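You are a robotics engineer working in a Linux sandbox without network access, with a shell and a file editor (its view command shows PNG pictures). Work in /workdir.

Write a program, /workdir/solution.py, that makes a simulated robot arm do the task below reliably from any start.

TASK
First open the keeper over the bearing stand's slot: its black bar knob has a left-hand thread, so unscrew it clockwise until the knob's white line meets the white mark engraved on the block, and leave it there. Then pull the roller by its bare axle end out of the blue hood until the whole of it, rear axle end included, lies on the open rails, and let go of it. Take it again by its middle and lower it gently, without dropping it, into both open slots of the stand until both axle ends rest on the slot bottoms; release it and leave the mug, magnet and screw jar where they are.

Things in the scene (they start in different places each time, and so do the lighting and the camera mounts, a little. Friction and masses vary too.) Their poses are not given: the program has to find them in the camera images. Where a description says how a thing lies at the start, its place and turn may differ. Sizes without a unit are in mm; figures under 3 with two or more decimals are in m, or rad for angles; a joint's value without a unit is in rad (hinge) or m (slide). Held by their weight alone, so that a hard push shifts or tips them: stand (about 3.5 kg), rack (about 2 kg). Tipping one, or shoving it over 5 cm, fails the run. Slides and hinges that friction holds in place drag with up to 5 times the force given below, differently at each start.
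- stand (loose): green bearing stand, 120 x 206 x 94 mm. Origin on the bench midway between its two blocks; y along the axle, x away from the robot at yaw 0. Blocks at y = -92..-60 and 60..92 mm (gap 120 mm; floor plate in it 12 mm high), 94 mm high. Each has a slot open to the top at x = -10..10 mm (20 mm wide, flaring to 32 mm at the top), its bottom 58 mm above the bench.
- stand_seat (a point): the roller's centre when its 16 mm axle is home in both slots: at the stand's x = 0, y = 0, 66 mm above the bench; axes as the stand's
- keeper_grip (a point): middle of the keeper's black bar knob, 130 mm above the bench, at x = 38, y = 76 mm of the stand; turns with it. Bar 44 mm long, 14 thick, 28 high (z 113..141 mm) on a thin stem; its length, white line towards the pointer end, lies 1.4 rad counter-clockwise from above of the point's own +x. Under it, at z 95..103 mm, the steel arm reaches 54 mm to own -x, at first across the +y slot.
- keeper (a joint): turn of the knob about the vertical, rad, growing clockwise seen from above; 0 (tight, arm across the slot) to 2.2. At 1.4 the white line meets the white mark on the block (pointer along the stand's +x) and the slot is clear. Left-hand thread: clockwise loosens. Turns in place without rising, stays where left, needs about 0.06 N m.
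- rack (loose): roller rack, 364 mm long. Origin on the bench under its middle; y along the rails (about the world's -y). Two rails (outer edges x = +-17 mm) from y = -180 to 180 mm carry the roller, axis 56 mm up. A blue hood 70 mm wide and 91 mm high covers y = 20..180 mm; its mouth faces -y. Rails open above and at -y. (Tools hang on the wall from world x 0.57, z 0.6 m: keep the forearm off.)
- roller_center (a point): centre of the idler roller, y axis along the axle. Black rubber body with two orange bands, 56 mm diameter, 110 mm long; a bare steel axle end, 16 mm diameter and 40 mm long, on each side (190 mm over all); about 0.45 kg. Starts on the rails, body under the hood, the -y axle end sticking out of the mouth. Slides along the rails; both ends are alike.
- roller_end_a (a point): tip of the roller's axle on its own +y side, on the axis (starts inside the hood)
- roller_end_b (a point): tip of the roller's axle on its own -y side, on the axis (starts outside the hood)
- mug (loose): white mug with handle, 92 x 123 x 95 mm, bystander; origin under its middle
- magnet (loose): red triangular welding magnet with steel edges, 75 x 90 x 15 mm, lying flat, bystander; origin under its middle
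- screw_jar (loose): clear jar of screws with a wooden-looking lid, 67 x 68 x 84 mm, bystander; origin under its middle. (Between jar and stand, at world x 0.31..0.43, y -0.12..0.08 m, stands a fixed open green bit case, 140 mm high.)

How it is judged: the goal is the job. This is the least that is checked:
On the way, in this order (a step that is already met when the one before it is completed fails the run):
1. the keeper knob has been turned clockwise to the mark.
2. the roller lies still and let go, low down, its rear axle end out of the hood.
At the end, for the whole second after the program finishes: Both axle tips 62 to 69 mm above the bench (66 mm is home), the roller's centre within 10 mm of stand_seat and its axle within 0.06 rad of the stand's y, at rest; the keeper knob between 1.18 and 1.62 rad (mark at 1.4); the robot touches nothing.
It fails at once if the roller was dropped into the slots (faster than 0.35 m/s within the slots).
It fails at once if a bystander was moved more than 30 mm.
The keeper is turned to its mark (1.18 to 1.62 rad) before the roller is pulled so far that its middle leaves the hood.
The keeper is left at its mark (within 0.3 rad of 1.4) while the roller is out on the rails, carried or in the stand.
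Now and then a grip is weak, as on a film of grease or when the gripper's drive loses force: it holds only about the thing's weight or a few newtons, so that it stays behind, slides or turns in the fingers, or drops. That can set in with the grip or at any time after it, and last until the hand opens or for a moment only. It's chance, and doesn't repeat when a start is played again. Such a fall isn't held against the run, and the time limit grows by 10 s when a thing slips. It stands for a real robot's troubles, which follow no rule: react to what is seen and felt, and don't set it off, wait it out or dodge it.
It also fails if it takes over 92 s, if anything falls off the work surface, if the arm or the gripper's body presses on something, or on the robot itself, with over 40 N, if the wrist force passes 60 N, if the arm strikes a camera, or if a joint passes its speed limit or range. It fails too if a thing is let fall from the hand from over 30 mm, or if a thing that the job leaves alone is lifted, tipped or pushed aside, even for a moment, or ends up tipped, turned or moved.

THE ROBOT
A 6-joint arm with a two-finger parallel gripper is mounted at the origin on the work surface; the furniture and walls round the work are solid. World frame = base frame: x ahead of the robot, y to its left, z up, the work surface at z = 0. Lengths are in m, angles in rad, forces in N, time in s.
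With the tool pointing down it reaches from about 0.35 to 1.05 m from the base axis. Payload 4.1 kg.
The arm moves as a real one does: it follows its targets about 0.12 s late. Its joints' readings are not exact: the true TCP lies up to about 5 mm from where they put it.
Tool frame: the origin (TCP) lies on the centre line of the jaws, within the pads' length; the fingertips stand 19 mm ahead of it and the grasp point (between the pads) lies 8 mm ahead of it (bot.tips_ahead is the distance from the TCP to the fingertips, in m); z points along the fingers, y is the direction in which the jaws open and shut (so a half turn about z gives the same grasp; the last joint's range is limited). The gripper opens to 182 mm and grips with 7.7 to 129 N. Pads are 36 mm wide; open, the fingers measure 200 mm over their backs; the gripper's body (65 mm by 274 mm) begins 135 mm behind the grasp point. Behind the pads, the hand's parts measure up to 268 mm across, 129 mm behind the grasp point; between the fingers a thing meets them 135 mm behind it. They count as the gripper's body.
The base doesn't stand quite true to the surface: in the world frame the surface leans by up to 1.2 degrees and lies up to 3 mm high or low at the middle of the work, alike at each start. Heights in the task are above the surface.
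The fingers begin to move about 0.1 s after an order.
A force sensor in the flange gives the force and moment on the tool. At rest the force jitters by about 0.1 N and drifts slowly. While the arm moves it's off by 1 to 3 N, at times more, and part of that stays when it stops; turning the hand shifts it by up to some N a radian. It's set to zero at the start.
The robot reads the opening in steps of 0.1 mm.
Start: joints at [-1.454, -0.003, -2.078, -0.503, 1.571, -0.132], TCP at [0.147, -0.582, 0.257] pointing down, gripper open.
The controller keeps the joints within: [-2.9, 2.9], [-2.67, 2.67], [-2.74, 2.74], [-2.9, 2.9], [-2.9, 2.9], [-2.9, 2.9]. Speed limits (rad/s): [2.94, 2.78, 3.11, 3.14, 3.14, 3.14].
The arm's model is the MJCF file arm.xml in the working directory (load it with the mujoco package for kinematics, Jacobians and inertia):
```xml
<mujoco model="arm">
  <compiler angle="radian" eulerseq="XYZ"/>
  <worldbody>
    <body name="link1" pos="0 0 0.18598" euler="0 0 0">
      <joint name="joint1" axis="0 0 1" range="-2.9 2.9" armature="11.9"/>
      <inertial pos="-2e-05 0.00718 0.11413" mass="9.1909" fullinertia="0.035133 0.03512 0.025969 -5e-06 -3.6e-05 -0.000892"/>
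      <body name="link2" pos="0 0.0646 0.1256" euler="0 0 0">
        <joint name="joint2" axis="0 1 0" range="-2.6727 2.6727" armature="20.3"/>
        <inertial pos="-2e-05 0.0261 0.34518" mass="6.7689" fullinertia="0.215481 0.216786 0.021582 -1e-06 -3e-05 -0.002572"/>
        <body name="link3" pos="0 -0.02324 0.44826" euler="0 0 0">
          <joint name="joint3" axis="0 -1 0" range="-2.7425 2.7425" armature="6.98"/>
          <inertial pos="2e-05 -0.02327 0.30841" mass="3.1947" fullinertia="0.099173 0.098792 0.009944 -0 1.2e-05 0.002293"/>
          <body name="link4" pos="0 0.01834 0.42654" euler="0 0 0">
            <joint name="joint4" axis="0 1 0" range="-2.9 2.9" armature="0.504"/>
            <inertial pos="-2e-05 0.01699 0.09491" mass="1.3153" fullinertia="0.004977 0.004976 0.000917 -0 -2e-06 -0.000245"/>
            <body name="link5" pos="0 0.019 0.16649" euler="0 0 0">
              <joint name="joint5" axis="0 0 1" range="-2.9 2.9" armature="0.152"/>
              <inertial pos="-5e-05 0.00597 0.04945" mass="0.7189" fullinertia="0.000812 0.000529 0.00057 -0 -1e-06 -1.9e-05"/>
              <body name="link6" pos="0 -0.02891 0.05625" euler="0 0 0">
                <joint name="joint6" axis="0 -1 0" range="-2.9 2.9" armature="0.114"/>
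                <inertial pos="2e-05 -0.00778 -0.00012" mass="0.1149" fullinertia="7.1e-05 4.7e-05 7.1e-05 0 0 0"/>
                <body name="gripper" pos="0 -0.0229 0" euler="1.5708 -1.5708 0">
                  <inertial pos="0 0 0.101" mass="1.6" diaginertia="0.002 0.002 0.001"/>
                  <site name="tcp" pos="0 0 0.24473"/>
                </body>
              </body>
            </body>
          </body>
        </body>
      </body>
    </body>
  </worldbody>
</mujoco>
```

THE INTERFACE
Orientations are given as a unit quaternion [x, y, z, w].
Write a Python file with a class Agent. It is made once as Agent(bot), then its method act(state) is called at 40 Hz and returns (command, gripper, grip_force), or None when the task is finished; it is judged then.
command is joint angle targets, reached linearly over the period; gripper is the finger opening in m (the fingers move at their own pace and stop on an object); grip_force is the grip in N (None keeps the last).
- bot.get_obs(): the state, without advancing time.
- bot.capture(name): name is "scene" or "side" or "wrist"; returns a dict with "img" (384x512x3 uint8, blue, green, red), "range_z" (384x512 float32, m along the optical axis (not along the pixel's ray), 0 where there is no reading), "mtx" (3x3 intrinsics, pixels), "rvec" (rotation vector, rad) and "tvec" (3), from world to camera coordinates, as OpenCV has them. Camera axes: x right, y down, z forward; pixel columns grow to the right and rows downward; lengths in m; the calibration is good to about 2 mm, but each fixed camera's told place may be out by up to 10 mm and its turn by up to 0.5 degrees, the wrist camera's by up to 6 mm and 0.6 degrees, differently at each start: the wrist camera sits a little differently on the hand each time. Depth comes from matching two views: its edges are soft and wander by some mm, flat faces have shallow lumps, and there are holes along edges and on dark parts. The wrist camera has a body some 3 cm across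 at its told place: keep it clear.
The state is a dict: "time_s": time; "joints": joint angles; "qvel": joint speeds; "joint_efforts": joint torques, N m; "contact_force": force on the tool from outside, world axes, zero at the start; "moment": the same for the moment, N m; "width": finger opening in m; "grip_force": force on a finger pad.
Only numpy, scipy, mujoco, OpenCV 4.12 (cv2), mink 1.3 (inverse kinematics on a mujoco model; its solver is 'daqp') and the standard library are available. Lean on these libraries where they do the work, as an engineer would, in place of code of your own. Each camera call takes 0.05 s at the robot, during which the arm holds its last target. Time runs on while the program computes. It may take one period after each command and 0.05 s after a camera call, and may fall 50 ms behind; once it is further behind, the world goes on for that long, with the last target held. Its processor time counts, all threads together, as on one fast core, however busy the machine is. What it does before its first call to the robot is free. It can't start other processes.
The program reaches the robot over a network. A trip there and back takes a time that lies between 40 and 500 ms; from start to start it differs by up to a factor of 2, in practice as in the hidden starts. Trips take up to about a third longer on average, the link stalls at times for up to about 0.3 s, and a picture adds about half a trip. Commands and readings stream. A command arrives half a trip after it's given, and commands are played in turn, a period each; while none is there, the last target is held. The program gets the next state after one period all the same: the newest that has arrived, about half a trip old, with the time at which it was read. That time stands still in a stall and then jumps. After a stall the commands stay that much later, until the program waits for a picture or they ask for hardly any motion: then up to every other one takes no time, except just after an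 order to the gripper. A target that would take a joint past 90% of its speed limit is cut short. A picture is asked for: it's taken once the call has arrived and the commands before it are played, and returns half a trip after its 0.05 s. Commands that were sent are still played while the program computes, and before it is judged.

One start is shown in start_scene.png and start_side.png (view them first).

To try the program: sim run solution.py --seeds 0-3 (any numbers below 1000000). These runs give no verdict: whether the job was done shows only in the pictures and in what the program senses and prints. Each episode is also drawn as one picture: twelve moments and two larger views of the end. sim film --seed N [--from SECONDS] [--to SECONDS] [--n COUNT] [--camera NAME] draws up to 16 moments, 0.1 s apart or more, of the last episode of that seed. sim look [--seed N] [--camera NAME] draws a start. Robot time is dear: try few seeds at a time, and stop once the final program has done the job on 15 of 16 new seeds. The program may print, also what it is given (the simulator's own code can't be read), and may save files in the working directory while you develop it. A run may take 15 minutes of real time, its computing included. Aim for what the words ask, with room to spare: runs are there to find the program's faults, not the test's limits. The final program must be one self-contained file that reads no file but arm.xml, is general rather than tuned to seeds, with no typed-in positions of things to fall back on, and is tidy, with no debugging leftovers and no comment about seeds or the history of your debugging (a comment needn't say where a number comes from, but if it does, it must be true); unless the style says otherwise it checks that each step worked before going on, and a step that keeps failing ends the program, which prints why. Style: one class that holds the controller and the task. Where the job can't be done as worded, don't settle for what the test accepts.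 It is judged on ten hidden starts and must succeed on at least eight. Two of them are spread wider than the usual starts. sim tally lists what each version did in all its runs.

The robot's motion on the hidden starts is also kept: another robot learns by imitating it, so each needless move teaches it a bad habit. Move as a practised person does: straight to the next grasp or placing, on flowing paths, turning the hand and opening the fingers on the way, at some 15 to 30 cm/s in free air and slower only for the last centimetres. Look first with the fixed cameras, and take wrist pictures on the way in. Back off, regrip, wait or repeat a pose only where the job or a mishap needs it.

View /workdir/start_scene.png

View /workdir/start_side.png

```bash
cd /workdir; ls -la; cat arm.xml | head -5; sim --help; sim run --help; sim look --help; nproc; python -V
```

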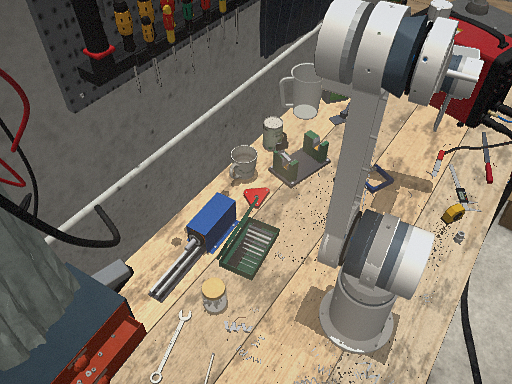

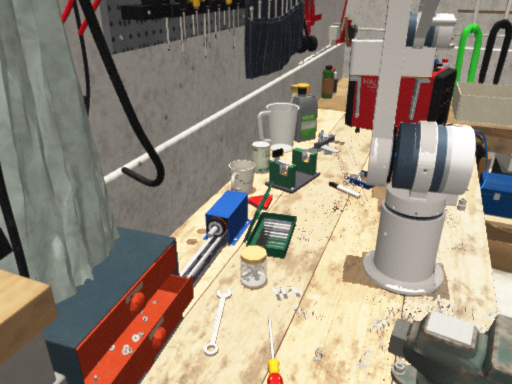

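```text
total 736
drwxr-xr-x  3 agent agent   4096 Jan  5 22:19 .
drwxr-xr-x 23 root  root    4096 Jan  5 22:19 ..
-rw-r--r--  1 agent agent   2097 Jan  1  1970 arm.xml
drwxr-xr-x  2 agent agent   4096 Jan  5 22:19 pics
-rw-r--r--  1 agent agent 397197 Jan  1  1970 start_scene.png
-rw-r--r--  1 agent agent 338133 Jan  1  1970 start_side.png
<mujoco model="arm">
  <compiler angle="radian" eulerseq="XYZ"/>
  <worldbody>
    <body name="link1" pos="0 0 0.18598" euler="0 0 0">
      <joint name="joint1" axis="0 0 1" range="-2.9 2.9" armature="11.9"/>
usage: sim [-h] {run,look,film,tally} ...

positional arguments:
  {run,look,film,tally}

options:
  -h, --help            show this help message and exit
usage: sim run [-h] [--seeds SEEDS] [--film] program

positional arguments:
  program

options:
  -h, --help     show this help message and exit
  --seeds SEEDS
  --film
usage: sim look [-h] [--seed SEED] [--camera CAMERA]

options:
  -h, --help       show this help message and exit
  --seed SEED
  --camera CAMERA
4
Python 3.13.15
```

```bash
cd /workdir; mkdir -p data; cat > cap.py <<'E'
import numpy as np, pickle, time
class Agent:
    def __init__(s,bot):
        s.bot=bot
    def act(s,st):
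        d={n:s.bot.capture(n) for n in('scene','side','wrist')}
        d['st']=st
        print(st, s.bot.get_obs()['time_s'], s.bot.tips_ahead, [a for a in dir(s.bot) if a[0]!='_'])
        f='/workdir/data/c%d.pkl'%(time.time()*1000)
        pickle.dump(d,open(f,'wb')); print(f)
        return None
E
time sim run cap.py --seeds 0-7; ls data pics
```

```text
seed 0: ran (1.65 s)
  peaks (forces smoothed over 0.04 s; joint_speed as a share of its limit): {'wrist_N': 0.04, 'joint_speed': 0.0}
  printed:
    {'time_s': 0.0, 'joints': array([-1.4545163 , -0.00295897, -2.07833574, -0.50315855,  1.57079455,
           -0.1315251 ]), 'qvel': array([ 0.0012589 , -0.00073518, -0.00249015, -0.00078524, -0.00184939,
           -0.00011274]), 'joint_efforts': array([ 3.23478249e-01, -4.00456367e+01,  2.85514950e+01, -6.45042987e+00,
            2.40728390e-02,  1.94307440e-03]), 'contact_force': array([0., 0., 0.]), 'moment': array([-5.18391453e-05, -7.29393336e-04,  4.41217614e-04]), 'grip_force': 0.0, 'width': 0.18216} 0.3333 0.019 ['IKError', 'capture', 'get_obs', 'tips_ahead']
    /workdir/data/c1799187736955.pkl
seed 1: ran (1.72 s)
  peaks (forces smoothed over 0.04 s; joint_speed as a share of its limit): {'wrist_N': 0.04, 'joint_speed': 0.0}
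  printed:
    {'time_s': 0.0, 'joints': array([-1.45450467, -0.00294831, -2.07835196, -0.50317013,  1.57079784,
           -0.13149434]), 'qvel': array([-0.00045661,  0.00047414, -0.00212426,  0.00014399,  0.00292435,
            0.00205185]), 'joint_efforts': array([ 3.24588665e-01, -4.00523514e+01,  2.85540293e+01, -6.44966942e+00,
            2.97312701e-02,  4.66328912e-03]), 'contact_force': array([0., 0., 0.]), 'moment': array([0.00845408, 0.00563573, 0.00318559]), 'grip_force': 0.0, 'width': 0.18216} 0.4 0.019 ['IKError', 'capture', 'get_obs', 'tips_ahead']
    /workdir/data/c1799187736825.pkl
seed 2: ran (1.69 s)
  peaks (forces smoothed over 0.04 s; joint_speed as a share of its limit): {'wrist_N': 0.04, 'joint_speed': 0.0}
  printed:
    {'time_s': 0.0, 'joints': array([-1.45448901, -0.00294791, -2.07834448, -0.50315964,  1.57078518,
           -0.13148501]), 'qvel': array([-0.00076597, -0.00107473,  0.00157172,  0.00114231,  0.0017223 ,
           -0.00193686]), 'joint_efforts': array([ 3.23496645e-01, -4.00568651e+01,  2.85512949e+01, -6.45053195e+00,
            2.45374721e-02, -3.79368545e-03]), 'contact_force': array([0., 0., 0.]), 'moment': array([-0.00012978,  0.00122819,  0.00092617]), 'grip_force': 0.0, 'width': 0.18216} 0.3667 0.019 ['IKError', 'capture', 'get_obs', 'tips_ahead']
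    /workdir/data/c1799187736806.pkl
seed 3: ran (1.64 s)
  peaks (forces smoothed over 0.04 s; joint_speed as a share of its limit): {'wrist_N': 0.04, 'joint_speed': 0.0}
  printed:
    {'time_s': 0.0, 'joints': array([-1.45450029, -0.00295   , -2.0783561 , -0.50316096,  1.57081349,
           -0.13150047]), 'qvel': array([-0.00117452,  0.00127632,  0.00026565,  0.00163613, -0.00027095,
           -0.00135429]), 'joint_efforts': array([ 3.19210892e-01, -4.00644485e+01,  2.85501413e+01, -6.44478716e+00,
            2.69538176e-02, -8.39480266e-04]), 'contact_force': array([0., 0., 0.]), 'moment': array([-0.00665543,  0.00104242,  0.0050736 ]), 'grip_force': 0.0, 'width': 0.18216} 0.325 0.019 ['IKError', 'capture', 'get_obs', 'tips_ahead']
    /workdir/data/c1799187736803.pkl
seed 4: ran (1.64 s)
  peaks (forces smoothed over 0.04 s; joint_speed as a share of its limit): {'wrist_N': 0.04, 'joint_speed': 0.0}
  printed:
    {'time_s': 0.0, 'joints': array([-1.45450193, -0.00294782, -2.07834777, -0.50315163,  1.57080026,
           -0.13150126]), 'qvel': array([-0.00025276,  0.00062427, -0.00071146, -0.0008601 , -0.00092588,
            0.00047737]), 'joint_efforts': array([ 3.22603635e-01, -4.00608381e+01,  2.85501183e+01, -6.44850132e+00,
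            1.99580756e-02, -2.90725507e-03]), 'contact_force': array([0., 0., 0.]), 'moment': array([ 0.00118062, -0.00220815,  0.01033308]), 'grip_force': 0.0, 'width': 0.18216} 0.325 0.019 ['IKError', 'capture', 'get_obs', 'tips_ahead']
    /workdir/data/c1799187741986.pkl
seed 5: ran (1.63 s)
  peaks (forces smoothed over 0.04 s; joint_speed as a share of its limit): {'wrist_N': 0.04, 'joint_speed': 0.0}
  printed:
    {'time_s': 0.0, 'joints': array([-1.45449942, -0.00296015, -2.07835079, -0.50317869,  1.57080247,
           -0.13151588]), 'qvel': array([ 0.00069247,  0.00265498, -0.00121528, -0.00196694,  0.0009837 ,
           -0.00015174]), 'joint_efforts': array([ 3.23110133e-01, -4.00702230e+01,  2.85449895e+01, -6.44614120e+00,
            1.85837390e-02,  2.27878780e-03]), 'contact_force': array([0., 0., 0.]), 'moment': array([-0.00994446, -0.00349758, -0.0008484 ]), 'grip_force': 0.0, 'width': 0.18216} 0.3167 0.019 ['IKError', 'capture', 'get_obs', 'tips_ahead']
    /workdir/data/c1799187741915.pkl
seed 6: ran (1.72 s)
  peaks (forces smoothed over 0.04 s; joint_speed as a share of its limit): {'wrist_N': 0.04, 'joint_speed': 0.0}
  printed:
    {'time_s': 0.0, 'joints': array([-1.45451734, -0.00296206, -2.07835121, -0.50316595,  1.57078132,
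           -0.13148702]), 'qvel': array([-0.00132272,  0.00217568,  0.00017692, -0.00105598, -0.00057563,
            0.00066245]), 'joint_efforts': array([ 3.21011358e-01, -4.00613785e+01,  2.85509561e+01, -6.44370269e+00,
            2.94380533e-02,  2.18455731e-03]), 'contact_force': array([0., 0., 0.]), 'moment': array([ 0.00123   , -0.00665499,  0.00458886]), 'grip_force': 0.0, 'width': 0.18216} 0.3917 0.019 ['IKError', 'capture', 'get_obs', 'tips_ahead']
    /workdir/data/c1799187741931.pkl
seed 7: ran (1.67 s)
  peaks (forces smoothed over 0.04 s; joint_speed as a share of its limit): {'wrist_N': 0.04, 'joint_speed': 0.0}
  printed:
    {'time_s': 0.0, 'joints': array([-1.45451308, -0.00294742, -2.07835369, -0.50318316,  1.57080036,
           -0.13151211]), 'qvel': array([-0.00097087,  0.00013054,  0.00012524,  0.00047065,  0.00227616,
           -0.00154672]), 'joint_efforts': array([ 3.22470673e-01, -4.00556053e+01,  2.85468057e+01, -6.43881932e+00,
            2.06138818e-02, -7.22628894e-03]), 'contact_force': array([0., 0., 0.]), 'moment': array([ 0.00784241, -0.00273353, -0.00724093]), 'grip_force': 0.0, 'width': 0.18216} 0.35 0.019 ['IKError', 'capture', 'get_obs', 'tips_ahead']
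    /workdir/data/c1799187742264.pkl
8 run
data:
c1799187736803.pkl
c1799187736806.pkl
c1799187736825.pkl
c1799187736955.pkl
c1799187741915.pkl
c1799187741931.pkl
c1799187741986.pkl
c1799187742264.pkl

pics:

real	0m11.470s
user	0m0.013s
sys	0m0.013s
```

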